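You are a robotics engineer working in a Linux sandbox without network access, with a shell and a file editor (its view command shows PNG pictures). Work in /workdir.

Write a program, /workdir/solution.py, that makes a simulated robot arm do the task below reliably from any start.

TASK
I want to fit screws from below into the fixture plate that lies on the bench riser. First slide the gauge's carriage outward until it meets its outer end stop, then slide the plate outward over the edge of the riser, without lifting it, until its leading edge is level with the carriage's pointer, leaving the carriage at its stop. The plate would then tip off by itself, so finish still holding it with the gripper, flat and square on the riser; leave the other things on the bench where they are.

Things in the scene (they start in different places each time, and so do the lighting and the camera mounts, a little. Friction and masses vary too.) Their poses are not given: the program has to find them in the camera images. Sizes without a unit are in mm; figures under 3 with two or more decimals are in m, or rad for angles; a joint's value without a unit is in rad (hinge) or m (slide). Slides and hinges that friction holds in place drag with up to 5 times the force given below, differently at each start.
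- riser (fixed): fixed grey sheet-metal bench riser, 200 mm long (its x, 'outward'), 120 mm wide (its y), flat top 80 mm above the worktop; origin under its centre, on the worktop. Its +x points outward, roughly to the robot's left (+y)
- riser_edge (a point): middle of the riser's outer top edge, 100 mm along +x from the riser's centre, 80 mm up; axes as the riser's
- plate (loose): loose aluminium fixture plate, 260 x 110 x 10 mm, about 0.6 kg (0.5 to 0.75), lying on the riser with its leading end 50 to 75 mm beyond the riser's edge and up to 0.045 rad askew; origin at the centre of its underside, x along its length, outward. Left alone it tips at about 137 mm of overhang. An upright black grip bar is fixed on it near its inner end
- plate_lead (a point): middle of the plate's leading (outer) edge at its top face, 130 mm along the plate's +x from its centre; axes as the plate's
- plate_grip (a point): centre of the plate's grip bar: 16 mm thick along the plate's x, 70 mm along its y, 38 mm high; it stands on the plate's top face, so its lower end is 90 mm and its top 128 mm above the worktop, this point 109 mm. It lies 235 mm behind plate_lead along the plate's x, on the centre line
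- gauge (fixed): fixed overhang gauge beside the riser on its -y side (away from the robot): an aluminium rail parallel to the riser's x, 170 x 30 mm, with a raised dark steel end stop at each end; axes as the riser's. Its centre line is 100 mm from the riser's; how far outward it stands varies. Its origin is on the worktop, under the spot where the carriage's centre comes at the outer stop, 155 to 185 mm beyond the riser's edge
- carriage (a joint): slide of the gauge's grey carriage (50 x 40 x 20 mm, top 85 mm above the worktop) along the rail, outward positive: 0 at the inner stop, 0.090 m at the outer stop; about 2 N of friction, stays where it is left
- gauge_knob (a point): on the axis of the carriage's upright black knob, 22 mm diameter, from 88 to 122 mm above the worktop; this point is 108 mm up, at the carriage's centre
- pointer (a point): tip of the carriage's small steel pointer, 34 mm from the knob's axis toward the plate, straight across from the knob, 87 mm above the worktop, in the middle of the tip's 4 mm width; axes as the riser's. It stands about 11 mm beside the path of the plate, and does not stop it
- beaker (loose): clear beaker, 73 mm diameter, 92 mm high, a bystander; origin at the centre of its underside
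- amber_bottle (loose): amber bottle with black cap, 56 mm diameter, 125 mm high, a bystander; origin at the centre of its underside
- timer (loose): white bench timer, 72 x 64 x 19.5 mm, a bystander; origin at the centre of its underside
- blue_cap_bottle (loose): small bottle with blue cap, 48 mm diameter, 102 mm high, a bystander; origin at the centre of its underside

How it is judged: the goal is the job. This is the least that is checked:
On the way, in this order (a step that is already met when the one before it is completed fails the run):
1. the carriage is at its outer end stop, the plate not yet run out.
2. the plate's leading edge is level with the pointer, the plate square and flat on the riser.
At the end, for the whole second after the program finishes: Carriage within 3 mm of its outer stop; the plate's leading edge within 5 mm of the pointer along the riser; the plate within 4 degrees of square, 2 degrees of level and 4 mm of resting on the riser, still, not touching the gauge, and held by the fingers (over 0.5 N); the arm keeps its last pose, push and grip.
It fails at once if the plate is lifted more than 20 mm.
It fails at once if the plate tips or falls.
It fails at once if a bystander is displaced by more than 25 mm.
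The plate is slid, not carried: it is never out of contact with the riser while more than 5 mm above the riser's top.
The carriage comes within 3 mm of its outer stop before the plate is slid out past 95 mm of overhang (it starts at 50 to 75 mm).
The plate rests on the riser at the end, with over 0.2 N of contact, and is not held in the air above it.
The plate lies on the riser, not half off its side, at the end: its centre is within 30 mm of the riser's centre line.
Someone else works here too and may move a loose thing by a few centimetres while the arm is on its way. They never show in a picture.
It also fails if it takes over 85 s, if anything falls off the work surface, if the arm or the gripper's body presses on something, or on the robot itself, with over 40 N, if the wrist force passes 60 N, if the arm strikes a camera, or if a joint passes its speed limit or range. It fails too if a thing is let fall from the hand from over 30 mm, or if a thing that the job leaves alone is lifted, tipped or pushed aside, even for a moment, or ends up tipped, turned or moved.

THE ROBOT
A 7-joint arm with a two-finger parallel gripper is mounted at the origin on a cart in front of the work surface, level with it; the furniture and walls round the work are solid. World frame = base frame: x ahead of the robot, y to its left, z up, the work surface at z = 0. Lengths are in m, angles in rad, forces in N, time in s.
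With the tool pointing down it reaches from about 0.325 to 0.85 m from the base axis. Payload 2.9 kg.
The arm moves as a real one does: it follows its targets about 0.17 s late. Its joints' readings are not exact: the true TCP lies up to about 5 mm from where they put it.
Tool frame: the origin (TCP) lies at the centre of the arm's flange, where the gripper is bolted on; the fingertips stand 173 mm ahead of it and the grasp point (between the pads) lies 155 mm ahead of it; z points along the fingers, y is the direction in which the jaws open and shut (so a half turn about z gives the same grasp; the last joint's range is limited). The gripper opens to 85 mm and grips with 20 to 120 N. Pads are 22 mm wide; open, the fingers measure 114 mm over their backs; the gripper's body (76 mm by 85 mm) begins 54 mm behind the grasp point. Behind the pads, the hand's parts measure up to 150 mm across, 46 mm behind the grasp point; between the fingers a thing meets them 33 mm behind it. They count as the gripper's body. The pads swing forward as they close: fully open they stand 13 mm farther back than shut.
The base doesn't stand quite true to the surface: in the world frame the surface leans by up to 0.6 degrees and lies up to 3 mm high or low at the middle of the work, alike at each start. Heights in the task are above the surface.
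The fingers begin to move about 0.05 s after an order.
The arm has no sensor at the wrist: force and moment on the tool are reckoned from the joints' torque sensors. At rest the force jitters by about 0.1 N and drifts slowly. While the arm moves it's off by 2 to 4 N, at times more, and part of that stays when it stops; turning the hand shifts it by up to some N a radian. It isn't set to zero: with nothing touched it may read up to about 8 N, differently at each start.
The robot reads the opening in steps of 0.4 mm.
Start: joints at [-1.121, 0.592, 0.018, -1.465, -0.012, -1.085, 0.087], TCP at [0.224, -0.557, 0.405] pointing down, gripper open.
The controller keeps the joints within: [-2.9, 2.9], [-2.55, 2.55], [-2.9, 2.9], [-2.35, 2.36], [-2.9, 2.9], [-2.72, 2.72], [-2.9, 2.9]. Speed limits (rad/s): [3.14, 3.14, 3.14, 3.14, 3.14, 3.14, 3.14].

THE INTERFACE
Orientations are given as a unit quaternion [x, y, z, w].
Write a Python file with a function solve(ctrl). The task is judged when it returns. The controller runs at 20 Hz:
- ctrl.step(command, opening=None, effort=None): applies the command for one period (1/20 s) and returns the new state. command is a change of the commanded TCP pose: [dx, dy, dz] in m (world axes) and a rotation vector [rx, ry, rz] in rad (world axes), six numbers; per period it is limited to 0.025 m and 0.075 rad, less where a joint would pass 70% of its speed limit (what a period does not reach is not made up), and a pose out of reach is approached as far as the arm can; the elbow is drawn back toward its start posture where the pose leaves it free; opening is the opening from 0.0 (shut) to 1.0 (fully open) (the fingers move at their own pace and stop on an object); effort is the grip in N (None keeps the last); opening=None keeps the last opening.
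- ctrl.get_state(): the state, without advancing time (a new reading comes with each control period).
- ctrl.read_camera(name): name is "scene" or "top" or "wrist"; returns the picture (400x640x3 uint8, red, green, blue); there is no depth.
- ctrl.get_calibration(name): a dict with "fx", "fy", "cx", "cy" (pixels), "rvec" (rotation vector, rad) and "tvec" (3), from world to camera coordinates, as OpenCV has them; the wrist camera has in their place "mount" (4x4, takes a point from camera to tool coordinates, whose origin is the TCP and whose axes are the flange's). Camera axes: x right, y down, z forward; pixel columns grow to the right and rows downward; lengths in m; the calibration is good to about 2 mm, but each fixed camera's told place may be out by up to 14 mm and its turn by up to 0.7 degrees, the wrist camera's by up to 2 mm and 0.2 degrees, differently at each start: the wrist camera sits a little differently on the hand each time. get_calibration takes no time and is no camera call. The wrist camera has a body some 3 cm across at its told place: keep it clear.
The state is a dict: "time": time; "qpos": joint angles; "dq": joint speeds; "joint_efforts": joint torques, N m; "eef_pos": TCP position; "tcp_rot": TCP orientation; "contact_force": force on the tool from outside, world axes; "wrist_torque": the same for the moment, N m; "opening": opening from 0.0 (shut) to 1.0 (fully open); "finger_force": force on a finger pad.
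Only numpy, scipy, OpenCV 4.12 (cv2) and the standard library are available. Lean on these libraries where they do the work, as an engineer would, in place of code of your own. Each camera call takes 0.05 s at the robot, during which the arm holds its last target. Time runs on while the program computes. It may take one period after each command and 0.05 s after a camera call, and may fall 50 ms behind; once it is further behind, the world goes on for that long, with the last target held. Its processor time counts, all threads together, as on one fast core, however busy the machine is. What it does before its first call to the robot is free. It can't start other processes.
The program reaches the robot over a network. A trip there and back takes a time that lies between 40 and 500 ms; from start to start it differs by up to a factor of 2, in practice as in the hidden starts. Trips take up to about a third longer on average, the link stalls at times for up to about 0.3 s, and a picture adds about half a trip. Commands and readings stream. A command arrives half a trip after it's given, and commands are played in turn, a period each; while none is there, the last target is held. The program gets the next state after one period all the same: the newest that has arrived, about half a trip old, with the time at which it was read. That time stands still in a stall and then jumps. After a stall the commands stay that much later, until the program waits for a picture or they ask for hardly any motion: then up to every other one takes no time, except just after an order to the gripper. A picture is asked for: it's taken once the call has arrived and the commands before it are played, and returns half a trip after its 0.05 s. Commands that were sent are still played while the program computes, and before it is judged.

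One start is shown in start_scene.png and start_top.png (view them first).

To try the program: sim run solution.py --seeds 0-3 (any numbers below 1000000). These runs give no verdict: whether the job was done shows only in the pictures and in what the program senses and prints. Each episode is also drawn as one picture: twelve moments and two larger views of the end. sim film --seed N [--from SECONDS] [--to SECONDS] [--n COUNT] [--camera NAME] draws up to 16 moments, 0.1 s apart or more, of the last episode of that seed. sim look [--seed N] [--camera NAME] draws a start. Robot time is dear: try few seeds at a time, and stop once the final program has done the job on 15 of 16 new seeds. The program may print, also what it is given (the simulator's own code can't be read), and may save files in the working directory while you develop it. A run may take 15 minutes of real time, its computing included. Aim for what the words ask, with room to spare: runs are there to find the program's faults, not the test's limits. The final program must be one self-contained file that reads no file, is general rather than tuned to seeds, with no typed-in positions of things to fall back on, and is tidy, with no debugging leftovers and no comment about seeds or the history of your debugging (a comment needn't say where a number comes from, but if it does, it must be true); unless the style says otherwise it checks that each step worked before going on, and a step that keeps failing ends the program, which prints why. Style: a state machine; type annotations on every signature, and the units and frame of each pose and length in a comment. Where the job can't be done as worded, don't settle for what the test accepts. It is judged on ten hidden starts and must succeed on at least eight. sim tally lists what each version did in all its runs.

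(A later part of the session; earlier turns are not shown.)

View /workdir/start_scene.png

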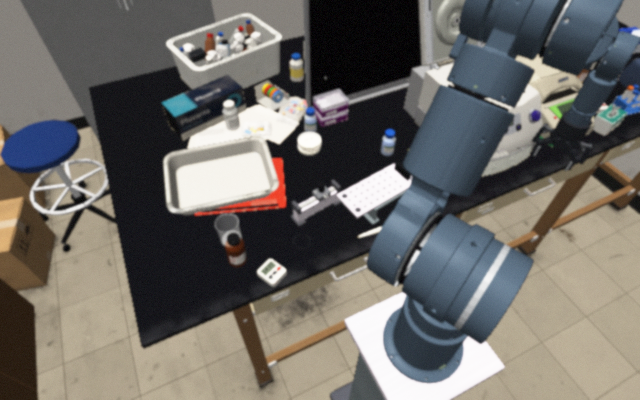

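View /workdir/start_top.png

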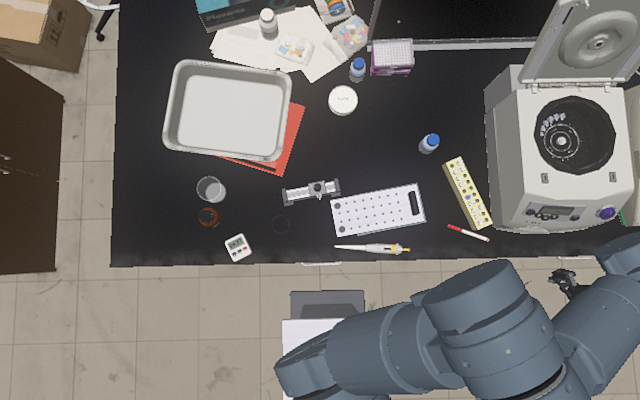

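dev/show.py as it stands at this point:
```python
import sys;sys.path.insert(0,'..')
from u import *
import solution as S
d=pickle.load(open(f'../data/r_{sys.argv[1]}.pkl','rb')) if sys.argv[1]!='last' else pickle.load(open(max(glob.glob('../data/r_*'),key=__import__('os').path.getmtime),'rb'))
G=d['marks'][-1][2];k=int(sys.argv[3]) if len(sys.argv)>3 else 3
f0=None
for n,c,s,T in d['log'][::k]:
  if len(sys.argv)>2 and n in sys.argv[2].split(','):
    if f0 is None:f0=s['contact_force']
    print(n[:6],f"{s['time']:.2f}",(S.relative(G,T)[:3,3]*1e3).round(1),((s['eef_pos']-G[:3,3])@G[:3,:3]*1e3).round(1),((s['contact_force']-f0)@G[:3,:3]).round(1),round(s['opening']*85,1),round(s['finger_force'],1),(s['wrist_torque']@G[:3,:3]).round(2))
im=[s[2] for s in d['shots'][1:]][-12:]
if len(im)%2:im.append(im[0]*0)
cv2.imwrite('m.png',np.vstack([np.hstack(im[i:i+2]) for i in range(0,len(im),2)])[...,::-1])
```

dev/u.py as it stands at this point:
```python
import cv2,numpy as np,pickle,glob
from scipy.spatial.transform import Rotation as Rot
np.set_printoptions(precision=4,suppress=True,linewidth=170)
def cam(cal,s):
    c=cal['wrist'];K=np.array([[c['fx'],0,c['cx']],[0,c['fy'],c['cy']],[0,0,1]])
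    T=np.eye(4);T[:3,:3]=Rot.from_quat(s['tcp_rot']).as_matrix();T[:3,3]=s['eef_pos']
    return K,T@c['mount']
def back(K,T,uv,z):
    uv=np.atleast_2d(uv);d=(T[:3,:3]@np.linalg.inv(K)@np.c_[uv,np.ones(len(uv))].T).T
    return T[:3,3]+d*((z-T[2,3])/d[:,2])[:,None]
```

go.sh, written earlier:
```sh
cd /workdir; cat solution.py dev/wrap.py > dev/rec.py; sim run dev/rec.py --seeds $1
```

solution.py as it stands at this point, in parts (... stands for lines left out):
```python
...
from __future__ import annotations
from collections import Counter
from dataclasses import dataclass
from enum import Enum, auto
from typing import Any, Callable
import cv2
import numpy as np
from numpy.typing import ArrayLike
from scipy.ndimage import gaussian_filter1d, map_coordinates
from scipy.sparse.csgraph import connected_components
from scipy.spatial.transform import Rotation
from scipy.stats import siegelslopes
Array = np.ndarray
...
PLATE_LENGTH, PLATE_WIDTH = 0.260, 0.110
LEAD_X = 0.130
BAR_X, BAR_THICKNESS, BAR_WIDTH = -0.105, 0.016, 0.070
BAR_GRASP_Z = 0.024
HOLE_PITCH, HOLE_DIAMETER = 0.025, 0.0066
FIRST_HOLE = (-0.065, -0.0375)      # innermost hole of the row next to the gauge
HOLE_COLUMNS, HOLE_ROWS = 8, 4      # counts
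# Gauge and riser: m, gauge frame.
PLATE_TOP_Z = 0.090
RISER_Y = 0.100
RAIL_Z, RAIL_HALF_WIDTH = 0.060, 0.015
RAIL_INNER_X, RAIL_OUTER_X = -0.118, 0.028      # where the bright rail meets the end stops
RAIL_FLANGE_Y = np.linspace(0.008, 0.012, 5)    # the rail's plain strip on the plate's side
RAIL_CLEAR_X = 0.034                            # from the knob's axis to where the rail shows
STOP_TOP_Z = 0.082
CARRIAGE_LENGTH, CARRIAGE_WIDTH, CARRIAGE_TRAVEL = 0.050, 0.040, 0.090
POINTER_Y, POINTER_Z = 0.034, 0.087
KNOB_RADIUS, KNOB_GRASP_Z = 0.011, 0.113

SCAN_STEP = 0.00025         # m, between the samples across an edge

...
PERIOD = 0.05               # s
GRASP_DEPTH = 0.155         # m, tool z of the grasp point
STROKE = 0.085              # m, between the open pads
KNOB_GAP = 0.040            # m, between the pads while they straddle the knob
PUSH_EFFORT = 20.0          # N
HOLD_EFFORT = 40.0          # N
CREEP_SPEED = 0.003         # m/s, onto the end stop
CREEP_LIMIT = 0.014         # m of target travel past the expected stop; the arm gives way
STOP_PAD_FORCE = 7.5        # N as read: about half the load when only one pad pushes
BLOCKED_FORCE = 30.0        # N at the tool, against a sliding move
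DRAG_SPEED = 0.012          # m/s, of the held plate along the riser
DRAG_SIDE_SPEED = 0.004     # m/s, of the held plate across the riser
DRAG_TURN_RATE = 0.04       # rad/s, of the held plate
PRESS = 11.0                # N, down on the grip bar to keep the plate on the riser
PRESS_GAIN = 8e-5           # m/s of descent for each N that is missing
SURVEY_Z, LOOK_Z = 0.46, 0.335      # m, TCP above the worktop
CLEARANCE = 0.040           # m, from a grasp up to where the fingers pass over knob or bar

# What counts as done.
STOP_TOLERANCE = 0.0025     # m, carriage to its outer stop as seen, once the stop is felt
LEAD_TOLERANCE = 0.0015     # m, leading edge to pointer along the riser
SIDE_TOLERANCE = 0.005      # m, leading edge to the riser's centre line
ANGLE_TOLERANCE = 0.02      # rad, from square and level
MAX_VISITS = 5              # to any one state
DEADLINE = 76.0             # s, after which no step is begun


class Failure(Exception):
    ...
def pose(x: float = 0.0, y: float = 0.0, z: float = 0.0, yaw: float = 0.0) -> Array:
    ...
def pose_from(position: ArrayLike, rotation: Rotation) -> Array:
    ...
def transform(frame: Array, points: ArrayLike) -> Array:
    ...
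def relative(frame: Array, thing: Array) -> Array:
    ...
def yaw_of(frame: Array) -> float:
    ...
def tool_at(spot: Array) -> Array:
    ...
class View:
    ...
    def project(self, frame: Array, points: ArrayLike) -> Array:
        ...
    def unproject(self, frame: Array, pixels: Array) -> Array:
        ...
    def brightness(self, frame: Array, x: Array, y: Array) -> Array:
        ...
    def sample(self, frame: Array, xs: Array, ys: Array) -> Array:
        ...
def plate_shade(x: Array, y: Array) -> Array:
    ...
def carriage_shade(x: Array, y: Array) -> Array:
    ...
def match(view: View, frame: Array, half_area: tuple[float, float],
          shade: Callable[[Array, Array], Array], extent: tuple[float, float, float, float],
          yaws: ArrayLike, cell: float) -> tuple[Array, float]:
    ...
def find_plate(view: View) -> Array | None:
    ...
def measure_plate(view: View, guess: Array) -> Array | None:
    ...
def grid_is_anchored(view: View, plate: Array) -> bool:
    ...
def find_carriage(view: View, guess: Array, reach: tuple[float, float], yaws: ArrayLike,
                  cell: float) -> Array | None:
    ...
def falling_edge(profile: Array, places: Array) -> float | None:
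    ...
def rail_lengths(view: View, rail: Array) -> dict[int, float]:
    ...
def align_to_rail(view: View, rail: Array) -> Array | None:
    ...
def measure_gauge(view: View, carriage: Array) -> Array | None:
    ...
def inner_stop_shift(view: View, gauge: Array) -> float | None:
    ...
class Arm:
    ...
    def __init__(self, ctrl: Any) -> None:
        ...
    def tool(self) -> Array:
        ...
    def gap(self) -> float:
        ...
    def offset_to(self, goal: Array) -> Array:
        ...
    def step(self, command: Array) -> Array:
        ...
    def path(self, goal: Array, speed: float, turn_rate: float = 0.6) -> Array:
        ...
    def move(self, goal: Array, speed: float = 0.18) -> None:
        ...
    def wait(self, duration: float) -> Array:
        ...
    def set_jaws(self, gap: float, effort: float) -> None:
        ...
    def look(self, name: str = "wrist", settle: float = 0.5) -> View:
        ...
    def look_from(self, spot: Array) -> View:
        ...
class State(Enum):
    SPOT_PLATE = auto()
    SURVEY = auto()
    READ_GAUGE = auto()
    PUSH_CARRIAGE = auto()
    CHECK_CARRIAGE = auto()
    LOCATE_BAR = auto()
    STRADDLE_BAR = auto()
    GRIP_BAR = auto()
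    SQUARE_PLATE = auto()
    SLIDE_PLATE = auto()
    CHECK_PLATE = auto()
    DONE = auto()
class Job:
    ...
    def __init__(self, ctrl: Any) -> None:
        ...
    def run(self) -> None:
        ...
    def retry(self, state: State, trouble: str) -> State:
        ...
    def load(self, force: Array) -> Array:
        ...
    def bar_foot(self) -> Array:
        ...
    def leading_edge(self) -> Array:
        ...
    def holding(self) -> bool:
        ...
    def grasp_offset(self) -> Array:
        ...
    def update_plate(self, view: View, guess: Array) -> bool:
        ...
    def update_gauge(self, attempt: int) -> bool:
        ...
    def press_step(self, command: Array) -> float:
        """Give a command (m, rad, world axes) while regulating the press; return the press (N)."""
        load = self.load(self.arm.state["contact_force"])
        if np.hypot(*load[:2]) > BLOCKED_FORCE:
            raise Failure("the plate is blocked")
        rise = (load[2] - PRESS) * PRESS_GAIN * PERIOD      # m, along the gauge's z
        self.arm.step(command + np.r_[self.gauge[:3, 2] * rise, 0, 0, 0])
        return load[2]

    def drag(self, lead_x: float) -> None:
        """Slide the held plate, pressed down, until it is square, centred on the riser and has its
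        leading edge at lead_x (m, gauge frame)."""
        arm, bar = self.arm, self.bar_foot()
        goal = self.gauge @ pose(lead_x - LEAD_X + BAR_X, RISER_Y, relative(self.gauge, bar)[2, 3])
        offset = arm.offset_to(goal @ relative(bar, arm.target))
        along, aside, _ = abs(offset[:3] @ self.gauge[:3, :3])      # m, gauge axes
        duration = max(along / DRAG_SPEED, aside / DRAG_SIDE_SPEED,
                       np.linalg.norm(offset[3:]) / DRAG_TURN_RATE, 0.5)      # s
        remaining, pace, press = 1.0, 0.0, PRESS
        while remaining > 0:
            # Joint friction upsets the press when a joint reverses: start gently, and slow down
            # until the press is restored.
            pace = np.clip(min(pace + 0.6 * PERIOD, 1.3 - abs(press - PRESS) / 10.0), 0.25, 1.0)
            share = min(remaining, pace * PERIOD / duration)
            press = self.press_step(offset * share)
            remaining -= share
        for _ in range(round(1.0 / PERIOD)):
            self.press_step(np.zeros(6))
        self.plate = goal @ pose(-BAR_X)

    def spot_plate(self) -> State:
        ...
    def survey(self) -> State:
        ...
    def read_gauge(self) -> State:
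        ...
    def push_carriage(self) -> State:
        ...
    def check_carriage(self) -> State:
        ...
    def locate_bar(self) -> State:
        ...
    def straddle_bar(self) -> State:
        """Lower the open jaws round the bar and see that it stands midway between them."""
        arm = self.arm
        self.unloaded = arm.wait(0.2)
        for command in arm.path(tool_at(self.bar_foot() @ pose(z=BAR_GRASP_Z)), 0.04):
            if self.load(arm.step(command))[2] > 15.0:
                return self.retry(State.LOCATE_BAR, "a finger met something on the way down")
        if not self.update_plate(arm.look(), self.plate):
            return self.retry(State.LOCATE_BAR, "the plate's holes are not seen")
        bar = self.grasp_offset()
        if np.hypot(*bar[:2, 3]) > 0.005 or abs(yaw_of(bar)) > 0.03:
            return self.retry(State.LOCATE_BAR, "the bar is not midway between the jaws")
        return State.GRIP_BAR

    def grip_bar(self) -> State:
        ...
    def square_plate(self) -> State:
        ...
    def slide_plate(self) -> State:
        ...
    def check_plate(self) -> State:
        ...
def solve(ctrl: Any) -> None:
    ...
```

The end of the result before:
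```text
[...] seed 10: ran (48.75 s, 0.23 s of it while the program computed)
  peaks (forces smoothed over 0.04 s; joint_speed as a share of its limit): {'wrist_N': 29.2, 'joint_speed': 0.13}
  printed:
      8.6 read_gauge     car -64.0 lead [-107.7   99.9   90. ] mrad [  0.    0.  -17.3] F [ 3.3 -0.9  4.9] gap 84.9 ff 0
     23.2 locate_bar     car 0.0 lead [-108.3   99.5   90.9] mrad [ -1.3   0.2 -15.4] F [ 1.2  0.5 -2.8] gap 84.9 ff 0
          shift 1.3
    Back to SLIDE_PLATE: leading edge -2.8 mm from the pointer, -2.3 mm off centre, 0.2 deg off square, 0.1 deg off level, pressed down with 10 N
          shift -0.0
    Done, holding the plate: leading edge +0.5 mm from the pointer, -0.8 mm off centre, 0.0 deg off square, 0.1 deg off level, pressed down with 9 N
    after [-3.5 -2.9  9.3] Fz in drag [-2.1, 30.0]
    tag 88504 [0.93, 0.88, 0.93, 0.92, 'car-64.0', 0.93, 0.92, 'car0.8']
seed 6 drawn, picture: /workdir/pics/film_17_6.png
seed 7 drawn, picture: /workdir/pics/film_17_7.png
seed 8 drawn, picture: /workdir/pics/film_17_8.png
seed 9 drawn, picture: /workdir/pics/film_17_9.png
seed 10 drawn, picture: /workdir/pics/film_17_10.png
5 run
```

```bash
cd /workdir/dev; python3 show.py 63996 grip_bar,square_plate,slide_plate 5 | cut -c1-85|head -60; python3 - <<'E'
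from u import *
for t in (63996,56523):
  d=pickle.load(open(f'../data/r_{t}.pkl','rb'))
  for n,c,s,T in [l for l in d['log'] if l[0]=='slide_plate'][:170:8]:print(s['time'],s['qpos'][[0,1,2,3,5]],s['joint_efforts'][:6].round(0),s['contact_force'].round(0))
E
```

```text
grip_b 25.30 [-360.6  101.5  268.7] [-360.8  102.4  269.2] [0. 0. 0.] 84.9 0.0 [-0.1 
grip_b 25.52 [-360.6  101.5  268.7] [-360.8  102.4  269.2] [-0.3 -0.2 -0. ] 84.9 0.0 
grip_b 25.78 [-360.6  101.5  268.6] [-360.8  102.4  269.2] [-0.2  0.1 -0.1] 84.9 0.0 
grip_b 26.05 [-360.6  101.5  268.3] [-360.8  102.4  269.2] [-0.2  0.1 -0.2] 57.7 0.0 
grip_b 26.30 [-360.6  101.5  268.1] [-360.6  102.4  269.1] [ 6.1  1.5 -0.5] 18.9 0.0 
grip_b 26.53 [-360.6  101.5  268. ] [-360.8  102.1  269.2] [ 2.4 -0.4 11.4] 15.5 41.6
slide_ 27.20 [-360.2  101.5  268. ] [-360.8  102.1  269.2] [ 2.9 -0.5 11.4] 15.5 41.7
slide_ 27.46 [-359.1  101.5  268. ] [-360.8  102.1  269.2] [ 2.8 -0.4 11.5] 15.5 41.7
slide_ 27.69 [-357.6  101.5  268. ] [-360.8  102.2  269.2] [ 3.9 -0.1 15.7] 15.5 42.3
slide_ 27.93 [-355.6  101.5  268.1] [-360.7  102.3  269.1] [ 4.5  0.2 22.8] 15.5 43.3
slide_ 28.20 [-354.6  101.4  268.4] [-360.6  102.4  269.1] [ 5.1 -1.6 29.6] 15.5 44.3
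slide_ 28.46 [-353.8  101.4  268.8] [-360.4  102.5  269.1] [ 1.5 -1.1 33.9] 15.5 44.7
slide_ 28.69 [-353.1  101.4  269.2] [-360.3  102.5  269.1] [-1.9 -0.7 33.6] 15.5 44.8
slide_ 28.96 [-352.3  101.4  269.7] [-360.2  102.5  269.1] [-5.7 -0.7 32.9] 15.5 44.7
slide_ 29.21 [-351.6  101.4  270.1] [-360.   102.5  269.1] [-9.5 -0.7 32.9] 15.5 44.6
slide_ 29.44 [-350.8  101.4  270.6] [-359.4  102.5  269.1] [-9.5  1.  36.1] 15.5 45.0
slide_ 29.70 [-350.1  101.4  271.1] [-358.8  102.4  269.1] [-11.2   1.3  38.8] 15.5 4
slide_ 29.95 [-349.3  101.4  271.7] [-358.2  102.3  269.1] [-11.8   2.4  41.1] 15.5 4
slide_ 30.18 [-348.6  101.4  272.3] [-357.3  102.1  269.1] [-10.5   1.   37.1] 15.5 4
slide_ 30.44 [-347.8  101.4  272.8] [-355.7  102.1  269.1] [-8.4  0.4 31.2] 15.5 44.4
slide_ 30.69 [-347.1  101.4  273.1] [-354.6  102.   269.1] [-8.   0.4 27.4] 15.5 43.9
slide_ 30.96 [-346.3  101.4  273.5] [-353.4  102.   269.1] [-6.8 -0.8 24.9] 15.5 43.5
slide_ 31.21 [-345.6  101.4  273.7] [-352.4  102.   269.1] [-6.  -0.3 21.8] 15.5 43.2
slide_ 31.46 [-344.8  101.4  273.9] [-351.4  102.   269.1] [-5.6  1.1 21. ] 15.5 43.0
slide_ 31.71 [-343.8  101.3  274.1] [-350.4  102.   269.2] [-5.7  1.5 18.8] 15.5 42.8
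slide_ 31.93 [-342.5  101.3  274.3] [-349.4  101.9  269.2] [-5.7  0.9 16.5] 15.5 42.6
slide_ 32.20 [-340.7  101.3  274.4] [-348.   101.9  269.2] [-5.6  0.1 14.1] 15.5 42.5
slide_ 32.45 [-338.5  101.3  274.4] [-346.2  101.9  269.2] [-5.5  0.  14.4] 15.5 42.4
slide_ 32.70 [-335.9  101.3  274.5] [-343.9  101.9  269.2] [-5.1  0.9 14.1] 15.5 42.3
slide_ 32.96 [-332.9  101.2  274.5] [-341.7  102.3  269.2] [-7.1  0.1 12.7] 15.5 42.1
slide_ 33.21 [-329.9  101.2  274.6] [-338.9  102.2  269.2] [-8.6 -1.3 11.7] 15.5 42.0
slide_ 33.46 [-326.9  101.2  274.6] [-335.8  102.2  269.2] [-7.   0.4 10. ] 15.5 42.0
slide_ 33.70 [-323.9  101.2  274.6] [-332.8  102.2  269.2] [-5.6 -0.8 11.8] 15.5 42.0
slide_ 33.93 [-320.9  101.1  274.6] [-330.   102.1  269.2] [-6.   1.1 12.2] 15.5 42.0
slide_ 34.21 [-317.9  101.1  274.6] [-326.7  102.   269.2] [-6.   1.2 10.1] 15.5 41.9
slide_ 34.46 [-314.9  101.1  274.6] [-323.7  102.   269.2] [-5.3  0.6 10.6] 15.5 41.9
slide_ 34.71 [-311.9  101.   274.6] [-320.6  101.9  269.2] [-4.4 -0.7 10.3] 15.5 41.9
slide_ 34.95 [-308.9  101.   274.6] [-317.7  101.9  269.2] [-5.4 -2.7  9.6] 15.5 41.9
slide_ 35.18 [-305.9  101.   274.5] [-314.9  101.9  269.2] [-5.9 -0.4 10. ] 15.5 41.9
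slide_ 35.45 [-302.9  101.   274.5] [-311.7  101.8  269.2] [-5.6  1.1 10. ] 15.5 41.9
slide_ 35.69 [-299.9  100.9  274.5] [-308.8  101.7  269.2] [-5.4  0.3 10.7] 15.5 41.9
slide_ 35.92 [-296.9  100.9  274.5] [-306.   101.7  269.2] [-4.3  2.  11.1] 15.5 41.9
slide_ 36.17 [-293.9  100.9  274.5] [-303.   101.6  269.2] [-3.6 -0.5 10.8] 15.5 41.9
slide_ 36.45 [-290.9  100.9  274.5] [-299.7  101.6  269.2] [-4.7  1.8 12.2] 15.5 41.9
slide_ 36.70 [-287.9  100.8  274.5] [-296.6  101.5  269.2] [-4.1  1.2 10.5] 15.5 41.9
slide_ 36.96 [-284.9  100.8  274.5] [-295.   101.5  269.2] [-4.6  1.4 11.1] 15.5 41.9
slide_ 37.20 [-281.9  100.8  274.5] [-292.1  101.5  269.2] [-4.   1.2 12.3] 15.5 41.8
slide_ 37.45 [-278.9  100.7  274.5] [-289.1  101.4  269.3] [-4.   0.3 12.3] 15.5 41.8
slide_ 37.70 [-275.9  100.7  274.5] [-286.   101.4  269.2] [-3.5 -0.9  9.8] 15.5 41.8
slide_ 37.95 [-272.9  100.7  274.5] [-283.   101.3  269.3] [-5.1 -1.5 10.2] 15.5 41.8
slide_ 38.20 [-269.9  100.7  274.5] [-280.   101.3  269.3] [-5.  -0.5 10.5] 15.5 41.7
slide_ 38.46 [-266.9  100.6  274.5] [-276.9  101.2  269.3] [-5.3 -0.5  9.3] 15.5 41.7
slide_ 38.70 [-263.9  100.6  274.5] [-273.9  101.2  269.3] [-5.1 -0.6  9.6] 15.5 41.7
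slide_ 38.95 [-260.9  100.6  274.4] [-270.9  101.1  269.3] [-4.2 -1.2 10.3] 15.5 41.7
slide_ 39.18 [-257.9  100.5  274.4] [-268.1  101.1  269.3] [-4.4 -1.5 10.7] 15.5 41.7
slide_ 39.42 [-254.9  100.5  274.4] [-265.2  101.   269.3] [-5.  -0.9 10.9] 15.5 41.7
slide_ 39.68 [-251.9  100.5  274.4] [-262.1  101.   269.3] [-5.2  0.1 11.5] 15.5 41.7
slide_ 39.95 [-248.9  100.5  274.4] [-258.9  100.9  269.3] [-4.6  1.  10. ] 15.5 41.7
slide_ 40.19 [-245.9  100.4  274.4] [-256.   100.9  269.3] [-6.1  0.7 10.5] 15.5 41.7
slide_ 40.45 [-242.9  100.4  274.4] [-252.9  100.8  269.3] [-5.5  1.3 12.3] 15.5 41.7
27.0667 [-0.3263  0.7417 -0.0282 -1.6348 -0.77  ] [-24. -38.   5.   3.  -5.   9.] [-3.  6. 11.]
27.5083 [-0.3263  0.7417 -0.0282 -1.6349 -0.7699] [-19. -40.   4.   1.  -5.   8.] [-5.  7. 14.]
27.8667 [-0.3262  0.7412 -0.0282 -1.6361 -0.7682] [ -4. -48.   3.  -0.  -5.   8.] [-3.  7. 20.]
28.3083 [-0.326   0.7402 -0.0283 -1.6384 -0.7648] [ 24. -63.  -1.  -3.  -3.   8.] [-1.  8. 33.]
28.6917 [-0.3246  0.7401 -0.0292 -1.6394 -0.7633] [ 23. -73.  -3.  -5.  -3.   7.] [-2.  1. 33.]
29.1 [-0.3234  0.7401 -0.0299 -1.6399 -0.7623] [ 26. -86.  -5.  -6.  -2.   6.] [-1. -5. 33.]
29.4917 [-0.3218  0.7398 -0.0303 -1.6408 -0.7624] [ 28. -98.  -6.  -6.  -2.   6.] [-3. -7. 37.]
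29.9 [-0.3198  0.7396 -0.0306 -1.6416 -0.7624] [  29. -111.   -8.   -7.   -1.    5.] [-4. -9. 40.]
30.3 [-0.3171  0.7385 -0.0301 -1.6437 -0.7622] [  27. -112.  -10.   -6.   -1.    4.] [-2. -6. 33.]
30.6917 [-0.3146  0.7374 -0.0298 -1.6458 -0.7622] [  27. -116.  -11.   -4.    0.    4.] [-2. -5. 27.]
31.1 [-0.3121  0.7364 -0.0295 -1.6479 -0.7622] [  26. -119.  -13.   -4.    1.    3.] [-1. -3. 23.]
31.5 [-0.3096  0.7355 -0.0294 -1.6498 -0.7622] [  26. -120.  -15.   -2.    1.    4.] [-4. -2. 21.]
31.8833 [-0.3072  0.7346 -0.0293 -1.6517 -0.7622] [  26. -122.  -16.   -1.    2.    4.] [-3. -3. 17.]
32.3 [-0.3035  0.7334 -0.0292 -1.6544 -0.7622] [  26. -124.  -20.   -1.    3.    4.] [-2. -2. 13.]
32.7 [-0.298   0.7316 -0.0292 -1.6584 -0.7621] [  26. -123.  -21.   -1.    4.    7.] [-3. -2. 14.]
33.1083 [-0.2901  0.7294 -0.0314 -1.6644 -0.7591] [  26. -124.  -19.   -2.    6.    6.] [-2. -4. 13.]
33.5083 [-0.2811  0.7267 -0.0331 -1.6708 -0.7557] [  26. -125.  -20.   -1.    6.    6.] [-2. -4. 10.]
33.875 [-0.2727  0.7244 -0.0347 -1.6764 -0.7525] [  26. -124.  -19.   -1.    6.    6.] [-3. -3. 12.]
34.3083 [-0.2627  0.7217 -0.0366 -1.683  -0.7488] [  26. -124.  -20.   -1.    6.    6.] [-2. -3. 10.]
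34.7083 [-0.2534  0.7193 -0.0384 -1.6889 -0.7455] [  25. -124.  -20.   -1.    5.    6.] [-2. -1. 10.]
35.1 [-0.2442  0.717  -0.0401 -1.6946 -0.7423] [  25. -124.  -20.   -1.    5.    6.] [-1. -3. 10.]
35.4833 [-0.2352  0.7148 -0.0419 -1.7    -0.7391] [  26. -124.  -20.   -0.    5.    6.] [-3. -2. 10.]
31.175 [-0.2846  0.7062 -0.0536 -1.7211 -0.7238] [ 24. -34. -20.  28.   4.  11.] [-7.  4. 19.]
31.5667 [-0.2846  0.7062 -0.0536 -1.721  -0.7238] [ 24. -34. -20.  28.   4.  11.] [-7.  4. 19.]
31.975 [-0.283   0.7065 -0.0549 -1.7211 -0.7232] [ 26. -39. -18.  25.   5.  11.] [-8.  1. 14.]
32.3833 [-0.278   0.7067 -0.0568 -1.7214 -0.722 ] [ 27. -48. -18.  18.   4.  11.] [-9. -1. 13.]
32.775 [-0.2705  0.7068 -0.0585 -1.7217 -0.7199] [ 27. -59. -18.   7.   4.  10.] [-9.  0. 12.]
33.1833 [-0.2609  0.7063 -0.0611 -1.7238 -0.7166] [ 27. -73. -18.   3.   4.  10.] [-8. -0. 16.]
33.5417 [-0.2523  0.7057 -0.064  -1.7266 -0.7138] [ 28. -82. -15.  -1.   6.   9.] [-7. -4. 27.]
33.975 [-0.2429  0.7051 -0.067  -1.7296 -0.7112] [ 28. -94. -12.  -2.   7.  10.] [-8. -5. 38.]
34.3417 [-0.24    0.705  -0.068  -1.7302 -0.7109] [  28. -102.  -13.   -4.    7.    9.] [-6. -5. 39.]
34.7333 [-0.2376  0.7049 -0.0687 -1.7307 -0.7109] [  29. -113.  -13.   -3.    7.    8.] [-7. -5. 39.]
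35.175 [-0.2344  0.7038 -0.0686 -1.7327 -0.7108] [  28. -115.  -14.   -1.    6.    7.] [-7. -3. 28.]
35.575 [-0.2316  0.703  -0.0684 -1.7342 -0.7109] [  27. -118.  -17.    1.    5.    6.] [-7. -2. 21.]
35.975 [-0.2289  0.7022 -0.0682 -1.7356 -0.7109] [  27. -120.  -19.    2.    4.    5.] [-7. -1. 18.]
36.3583 [-0.2261  0.7016 -0.0681 -1.737  -0.7109] [  27. -122.  -21.    3.    4.    6.] [-8. -1. 16.]
36.7667 [-0.221   0.7007 -0.0694 -1.7393 -0.7107] [  25. -122.  -19.    2.    4.    6.] [-5. -1. 13.]
37.1833 [-0.216   0.6998 -0.0703 -1.7417 -0.7107] [  27. -123.  -19.    3.    4.    7.] [-7. -1. 12.]
37.5667 [-0.2075  0.6983 -0.0716 -1.7454 -0.7106] [  27. -123.  -18.    3.    4.   10.] [-8. -2. 11.]
37.9833 [-0.1971  0.6965 -0.0735 -1.7501 -0.7081] [  27. -122.  -18.    2.    5.    9.] [-7. -2. 12.]
38.35 [-0.188   0.6951 -0.0749 -1.7538 -0.7058] [  27. -123.  -18.    3.    5.    9.] [-7. -2. 12.]
38.7083 [-0.1791  0.6937 -0.0763 -1.7575 -0.7036] [  27. -122.  -18.    2.    5.    9.] [-7. -1. 13.]
39.1417 [-0.1682  0.6921 -0.078  -1.7617 -0.7012] [  27. -122.  -18.    4.    4.   10.] [-9. -0. 13.]
39.575 [-0.1573  0.6904 -0.0796 -1.7659 -0.6988] [  28. -123.  -17.    4.    4.   10.] [-10.  -1.  13.]
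```

```bash
cd /workdir; cat > dev/truth.py <<'E'
import sys;sys.path.insert(0,'..')
from u import *
import solution as S
o=[]
for t in sys.argv[1:]:
  d=pickle.load(open(f'../data/r_{t}.pkl','rb'));_,P,G=d['marks'][-1][:3]
  c=d['cal']['top'];K=np.array([[c['fx'],0,c['cx']],[0,c['fy'],c['cy']],[0,0,1]]);V=S.View(d['end']['top'].min(2),K,np.linalg.inv(S.pose_from(c['tvec'],Rot.from_rotvec(c['rvec']))))
  def ps(x,y):
    big=np.hypot(x-.112,abs(y)-.035)<.01;sm=(np.hypot((x+.0025)%.025-.0125,y%.025-.0125)<.0033)&(x<.12)&(abs(y)<.05)
    return np.select([big|sm],[.35],.9)
  p,s1=S.match(V,G@S.pose(-.13,.1,.09),(.03,.03),ps,(.075,.126,-.05,.05),np.arange(-.03,.031,.005),.0005)
  q,s2=S.match(V,p@S.pose(.13,-.1,-.003),(.01,.012),S.carriage_shade,(-.014,.014,.012,.038),[0],.00025)
  r=S.relative(q,p@S.pose(.13,-.035))[:2,3]*1e3;own=S.relative(G,P@S.pose(.13))[0,3]*1e3
  print(t,'top cam: lead-pointer %.1f, gap to pointer %.1f | own %.1f'%(r[0],r[1]-54,own),round(s1,2),round(s2,2));o.append(r[0]-own)
print(np.mean(o),np.std(o))
E
(cd dev; python3 truth.py 6120 61319 7699 56523 98123 83589 63996 88504)
python3 - <<'E'
s=open('solution.py').read()
def between(a,b,new):
    global s
    i=s.index(a);j=s.index(b,i);s=s[:i]+new+s[j:]
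def rep(a,b):
    global s
    assert a in s,a
    s=s.replace(a,b)
rep("1.3 - abs(press - PRESS) / 10.0), 0.25, 1.0)","1.3 - abs(press - PRESS) / 10.0), 0.1, 1.0)")
rep("pace + 0.6 * PERIOD","pace + 0.5 * PERIOD")
rep("LEAD_TOLERANCE = 0.0015 ","LEAD_TOLERANCE = 0.002  ")
rep('''            raise Failure("the plate is blocked")
''','''            raise Failure("the plate is blocked")
        if self.arm.state["time"] > DEADLINE:
            raise Failure("out of time while sliding the plate")
''')
between("        self.unloaded = arm.wait(0.2)\n        for command","        if not self.update_plate(arm.look()",'''        grasp = tool_at(self.bar_foot() @ pose(z=BAR_GRASP_Z))      # m, world
        finish = transform(self.gauge, [BAR_X - LEAD_X, RISER_Y, PLATE_TOP_Z])      # bar: m, world
        reach = np.hypot(*grasp[:2, 3])     # m from the base's axis
        # If the slide draws the hand toward the base, arrive that way too, so that the shoulder
        # reverses against its friction now rather than with the plate pressed on the riser.
        run_up = RUN_UP if np.hypot(*finish[:2]) < reach else 0.0
        self.unloaded = arm.wait(0.2)
        for command in arm.path(pose(*grasp[:2, 3] * run_up / reach) @ grasp, 0.04):
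            if self.load(arm.step(command))[2] > TOUCH_FORCE:
                return self.retry(State.LOCATE_BAR, "a finger met something on the way down")
        arm.move(grasp, 0.025)
''')
rep("\n# What counts","RUN_UP = 0.016              # m, of the open jaws toward the grasp\n\n# What counts")
rep("BLOCKED_FORCE =","TOUCH_FORCE = 15.0          # N at the tool, against a move that should be free\nBLOCKED_FORCE =")
open('solution.py','w').write(s)
E
bash dev/go.sh 9;bash dev/go.sh 6;bash dev/go.sh 0; cd dev;python3 show.py 63996 grip_bar,square_plate,slide_plate 6 | cut -c1-85|head -30
```

```text
6120 top cam: lead-pointer 0.3, gap to pointer 13.7 | own -0.6 0.95 0.88
61319 top cam: lead-pointer 0.0, gap to pointer 8.7 | own -1.1 0.94 0.83
7699 top cam: lead-pointer 1.0, gap to pointer 10.5 | own 0.0 0.94 0.87
56523 top cam: lead-pointer 0.8, gap to pointer 10.7 | own 0.4 0.94 0.86
98123 top cam: lead-pointer 2.3, gap to pointer 14.3 | own 1.3 0.95 0.86
83589 top cam: lead-pointer 0.8, gap to pointer 11.8 | own 0.7 0.94 0.85
63996 top cam: lead-pointer 0.5, gap to pointer 11.7 | own -0.1 0.94 0.84
88504 top cam: lead-pointer 1.5, gap to pointer 10.8 | own 0.5 0.94 0.84
0.7343386748298615 0.337984425402808
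seed 9: ran (52.23 s, 0.22 s of it while the program computed)
  peaks (forces smoothed over 0.04 s; joint_speed as a share of its limit): {'wrist_N': 33.48, 'joint_speed': 0.14}
  printed:
      8.2 read_gauge     car -89.3 lead [-124.4   92.5   90. ] mrad [  0.    0.  -37.8] F [ 3.4  4.7 -2.7] gap 84.9 ff 0
     22.8 locate_bar     car 0.0 lead [-124.1   92.4   90.5] mrad [  0.2   0.9 -38.8] F [-0.2 -0.4 -0.3] gap 84.9 ff 0
          shift 1.7
    Back to SLIDE_PLATE: leading edge -2.4 mm from the pointer, +1.3 mm off centre, 0.1 deg off square, 0.1 deg off level, pressed down with 11 N
          shift -0.1
    Done, holding the plate: leading edge +0.2 mm from the pointer, +1.4 mm off centre, 0.0 deg off square, 0.1 deg off level, pressed down with 12 N
    after [-3.5 -0.1 12. ] Fz in drag [-2.8, 31.7]
    tag 63996 [0.92, 0.87, 0.91, 0.89, 'car-89.3', 0.91, 0.9, 'car0.8']
seed 9 drawn, picture: /workdir/pics/film_18_9.png
1 run
seed 6: ran (54.67 s, 0.23 s of it while the program computed)
  peaks (forces smoothed over 0.04 s; joint_speed as a share of its limit): {'wrist_N': 34.15, 'joint_speed': 0.15}
  printed:
      9.0 read_gauge     car -89.2 lead [-115.8  101.    90. ] mrad [ 0.   0.  32.4] F [3.4 7.3 1.3] gap 84.9 ff 0
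     25.5 locate_bar     car 0.0 lead [-115.9  100.5   90.8] mrad [ 0.8  0.4 30.8] F [ 1.  -0.1  0.7] gap 84.9 ff 0
          shift 1.3
    Back to SLIDE_PLATE: leading edge -2.4 mm from the pointer, -2.0 mm off centre, 0.1 deg off square, 0.1 deg off level, pressed down with 10 N
          shift -0.0
    Done, holding the plate: leading edge +0.3 mm from the pointer, -0.6 mm off centre, 0.0 deg off square, 0.1 deg off level, pressed down with 9 N
    after [0.  0.3 9.4] Fz in drag [-1.4, 34.3]
    tag 56523 [0.91, 0.9, 0.92, 0.91, 'car-89.2', 0.92, 0.91, 'car0.8']
seed 6 drawn, picture: /workdir/pics/film_19_6.png
1 run
seed 0: ran (52.68 s, 0.21 s of it while the program computed)
  peaks (forces smoothed over 0.04 s; joint_speed as a share of its limit): {'wrist_N': 21.74, 'joint_speed': 0.14}
  printed:
      8.5 read_gauge     car -51.3 lead [-114.3   97.1   90. ] mrad [  0.    0.  -45.2] F [-1.8  6.7 -3.8] gap 84.9 ff 0
     23.4 locate_bar     car 0.0 lead [-115.7   95.2   90.9] mrad [ -1.2   1.9 -45.3] F [-0.1  0.3 -1.2] gap 84.9 ff 0
          shift 1.0
    Back to SLIDE_PLATE: leading edge -3.0 mm from the pointer, -2.2 mm off centre, 0.1 deg off square, 0.2 deg off level, pressed down with 8 N
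          shift -0.1
    Done, holding the plate: leading edge +0.5 mm from the pointer, -0.3 mm off centre, 0.1 deg off square, 0.2 deg off level, pressed down with 11 N
    after [-2.  -3.5 11.2] Fz in drag [-4.1, 23.1]
    tag 50806 [0.91, 0.85, 0.92, 0.92, 'car-51.3', 0.92, 0.91, 'car0.5']
seed 0 drawn, picture: /workdir/pics/film_20_0.png
1 run
grip_b 26.53 [-360.6  101.5  268.7] [-360.8  102.4  269. ] [0. 0. 0.] 84.9 0.0 [-0.28
grip_b 26.85 [-360.6  101.5  268.6] [-360.8  102.4  269. ] [ 0.5 -0.   0.1] 84.9 0.0 
grip_b 27.11 [-360.6  101.5  268.4] [-360.8  102.5  269. ] [ 0.4 -0.   0.4] 64.9 0.0 
grip_b 27.44 [-360.6  101.5  268.1] [-360.6  102.3  269.2] [ 1.6  0.7 -2.1] 15.5 39.4
grip_b 27.74 [-360.6  101.5  267.8] [-360.8  102.4  269.1] [2.8 0.6 3.2] 15.5 40.3 [ 
grip_b 28.03 [-360.6  101.5  267.7] [-360.8  102.3  269.1] [3.  0.5 3.7] 15.5 40.4 [ 
grip_b 28.35 [-360.6  101.5  267.5] [-360.9  102.3  269.1] [3.7 1.6 5.5] 15.5 40.6 [ 
grip_b 28.61 [-360.6  101.5  267.3] [-361.   102.   269.1] [2.9 0.1 4.6] 15.5 40.4 [ 
grip_b 28.95 [-360.6  101.5  267.2] [-360.9  102.2  269.1] [ 0.5 -1.7  4.1] 15.5 40.3
grip_b 29.23 [-360.6  101.5  267. ] [-360.9  102.2  269.1] [ 0.6 -1.9  4. ] 15.5 40.3
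grip_b 29.54 [-360.6  101.5  266.9] [-360.9  102.1  269.1] [ 3.9 -0.1 19.5] 15.5 42.3
slide_ 30.22 [-360.2  101.5  267. ] [-360.9  102.1  269.1] [ 3.7 -0.1 19.4] 15.5 42.3
slide_ 30.54 [-359.3  101.5  267.2] [-360.9  102.1  269.1] [ 3.8 -0.2 19.3] 15.5 42.3
slide_ 30.82 [-357.8  101.5  267.4] [-360.9  102.1  269.1] [ 4.  -0.4 19.2] 15.5 42.4
slide_ 31.13 [-356.   101.5  267.6] [-360.3  102.   269.1] [-4.4 -0.3 19.1] 15.5 42.3
slide_ 31.44 [-354.1  101.5  267.8] [-359.3  102.1  269. ] [-4.7  1.7 24.4] 15.5 43.0
slide_ 31.74 [-353.5  101.5  268.1] [-358.2  102.   269. ] [-6.5  1.3 28.2] 15.5 43.6
slide_ 32.02 [-353.1  101.5  268.5] [-357.6  101.9  269. ] [-7.1  0.5 28.6] 15.5 43.8
slide_ 32.33 [-352.8  101.5  269. ] [-357.3  101.8  269. ] [-7.   0.7 28.7] 15.5 43.9
slide_ 32.64 [-352.4  101.4  269.4] [-357.   101.8  269. ] [-7.   0.7 29.7] 15.5 43.9
slide_ 32.94 [-352.1  101.4  269.8] [-356.7  101.8  269. ] [-7.7  0.9 30.5] 15.5 44.1
slide_ 33.24 [-351.7  101.4  270.3] [-356.4  101.7  269. ] [-8.7  0.3 31. ] 15.5 44.1
slide_ 33.54 [-351.3  101.4  270.8] [-356.1  101.7  269. ] [-8.7  0.3 30.9] 15.5 44.2
slide_ 33.82 [-351.   101.4  271.3] [-355.9  101.6  269. ] [-8.6  0.3 31.4] 15.5 44.2
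slide_ 34.12 [-350.6  101.4  271.8] [-355.6  101.6  269.1] [-8.9  1.  31.7] 15.5 44.2
slide_ 34.43 [-350.3  101.4  272.3] [-354.8  101.6  269.1] [-6.7  0.4 24.4] 15.5 43.3
slide_ 34.74 [-349.9  101.4  272.6] [-353.9  101.7  269.1] [-5.6 -0.9 21.3] 15.5 43.0
slide_ 35.01 [-349.1  101.4  272.8] [-353.4  101.6  269.1] [-5.4 -2.2 18.9] 15.5 42.6
slide_ 35.33 [-347.9  101.4  273. ] [-352.3  101.6  269.1] [-5.4 -0.6 16.5] 15.5 42.4
slide_ 35.62 [-346.   101.4  273.1] [-351.   101.6  269.1] [-5.2 -0.5 17. ] 15.5 42.4
```

```bash
cd /workdir; cp solution.py dev/with_runup.py; python3 - <<'E'
s=open('solution.py').read()
def between(a,b,new):
    global s
    i=s.index(a);j=s.index(b,i);s=s[:i]+new+s[j:]
def rep(a,b):
    global s
    assert a in s,a
    s=s.replace(a,b)
rep("STOP_TOP_Z = 0.082","STOP_TOP_Z = 0.083")
between("        grasp = tool_at(self.bar_foot()","        if not self.update_plate(arm.look()",'''        self.unloaded = arm.wait(0.2)
        for command in arm.path(tool_at(self.bar_foot() @ pose(z=BAR_GRASP_Z)), 0.04):
            if self.load(arm.step(command))[2] > TOUCH_FORCE:
                return self.retry(State.LOCATE_BAR, "a finger met something on the way down")
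''')
rep("RUN_UP = 0.016              # m, of the open jaws toward the grasp\n","")
open('solution.py','w').write(s)
E
bash dev/go.sh 9
cat > dev/stage.py <<'E'

# dev only: skip the carriage, shove the plate aside with the robot, then go on with the stale pose
def _push(self):
    a=self.arm;stale=self.plate.copy();self.locate_bar();self.straddle_bar();self.grip_bar()
    g=self.gauge.copy();x=self.leading_edge()[0,3];sg=1 if yaw_of(g)>1.57 else -1
    self.gauge=g@pose(x-.13,.1)@pose(-.012,sg*.024,yaw=-.06)@pose(.13,-.1);self.drag(0);self.gauge=g
    a.set_jaws(STROKE,20);a.wait(.6);a.move(pose(z=.06)@a.target);self.plate=stale
    return State.LOCATE_BAR
Job.push_carriage=_push
DEADLINE=83
E
cat solution.py dev/stage.py dev/wrap.py > dev/staged.py; sim run dev/staged.py --seeds 1-2
```

```text
seed 9: ran (49.57 s, 0.22 s of it while the program computed)
  peaks (forces smoothed over 0.04 s; joint_speed as a share of its limit): {'wrist_N': 34.81, 'joint_speed': 0.14}
  printed:
      8.2 read_gauge     car -89.3 lead [-124.4   92.5   90. ] mrad [  0.    0.  -37.8] F [ 3.4  4.7 -2.7] gap 84.9 ff 0
     22.8 locate_bar     car 0.0 lead [-124.1   92.4   90.5] mrad [  0.2   0.9 -38.8] F [-0.2 -0.4 -0.3] gap 84.9 ff 0
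          shift 1.2
    Back to SLIDE_PLATE: leading edge -4.7 mm from the pointer, +0.9 mm off centre, 0.0 deg off square, 0.1 deg off level, pressed down with 8 N
          shift -0.1
    Done, holding the plate: leading edge +0.2 mm from the pointer, -0.1 mm off centre, 0.0 deg off square, 0.1 deg off level, pressed down with 8 N
    after [-5.2 -0.2  8.4] Fz in drag [-1.8, 33.0]
    tag 63996 [0.92, 0.87, 0.91, 0.89, 'car-89.3', 0.91, 0.9, 'car0.8']
seed 9 drawn, picture: /workdir/pics/film_21_9.png
1 run
seed 1: ran (69.17 s, 0.21 s of it while the program computed)
  peaks (forces smoothed over 0.04 s; joint_speed as a share of its limit): {'wrist_N': 36.58, 'joint_speed': 0.15}
  printed:
      8.5 read_gauge     car -75.0 lead [-99.3  96.5  90. ] mrad [-0.   0.   6.7] F [ 4.2 -1.9  0. ] gap 84.9 ff 0
     11.2 locate_bar     car -75.0 lead [-99.9  94.9  90.9] mrad [0.6 0.3 6.1] F [ 3.6 -4.2 -1.9] gap 84.9 ff 0
    Back to LOCATE_BAR: the plate has been moved
     35.7 locate_bar     car -75.0 lead [-108.8  113.7   91. ] mrad [ -0.6   0.7 -55.1] F [0.4 2.2 0. ] gap 84.9 ff 0
     37.2 locate_bar     car -75.0 lead [-108.9  113.7   91. ] mrad [ -0.6   0.3 -56.3] F [-1.4  0.2 -0.4] gap 84.9 ff 0
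    Back to SQUARE_PLATE: the plate lay askew or aside
          shift 0.8
    Done, holding the plate: leading edge +0.6 mm from the pointer, -0.6 mm off centre, 0.8 deg off square, 0.1 deg off level, pressed down with 10 N
    after [-2.7 -0.5  9.6] Fz in drag [-4.3, 34.2]
    tag 56840 [0.93, 0.93, 0.94, 0.93, 'car-75.0']
seed 2: ran (59.49 s, 0.26 s of it while the program computed)
  peaks (forces smoothed over 0.04 s; joint_speed as a share of its limit): {'wrist_N': 32.55, 'joint_speed': 0.14}
  printed:
      8.4 read_gauge     car -70.4 lead [-114.8   95.8   90. ] mrad [  0.    0.  -28.9] F [ 0.9  0.3 -4. ] gap 84.9 ff 0
     11.2 locate_bar     car -70.4 lead [-115.6   93.7   90.3] mrad [  0.3   0.1 -30.4] F [ 0.7 -1.  -4.3] gap 84.9 ff 0
    Back to LOCATE_BAR: the plate has been moved
     25.4 locate_bar     car -70.4 lead [-128.8   65.1   90.4] mrad [ -0.1   0.  -60.3] F [-0.9 -0.6 -0. ] gap 84.9 ff 0
     26.9 locate_bar     car -70.4 lead [-128.6   65.    90.3] mrad [  0.7   0.5 -59.7] F [-2.   2.2 -1.1] gap 84.9 ff 0
    Back to SQUARE_PLATE: the plate lay askew or aside
          shift 0.5
    Done, holding the plate: leading edge -1.3 mm from the pointer, +1.5 mm off centre, 0.3 deg off square, 0.1 deg off level, pressed down with 10 N
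    after [-2.4  1.5 10. ] Fz in drag [-5.7, 31.8]
    tag 96260 [0.91, 0.91, 0.93, 0.92, 'car-70.4']
seed 1 drawn, picture: /workdir/pics/film_23_1.png
seed 2 drawn, picture: /workdir/pics/film_23_2.png
2 run
```

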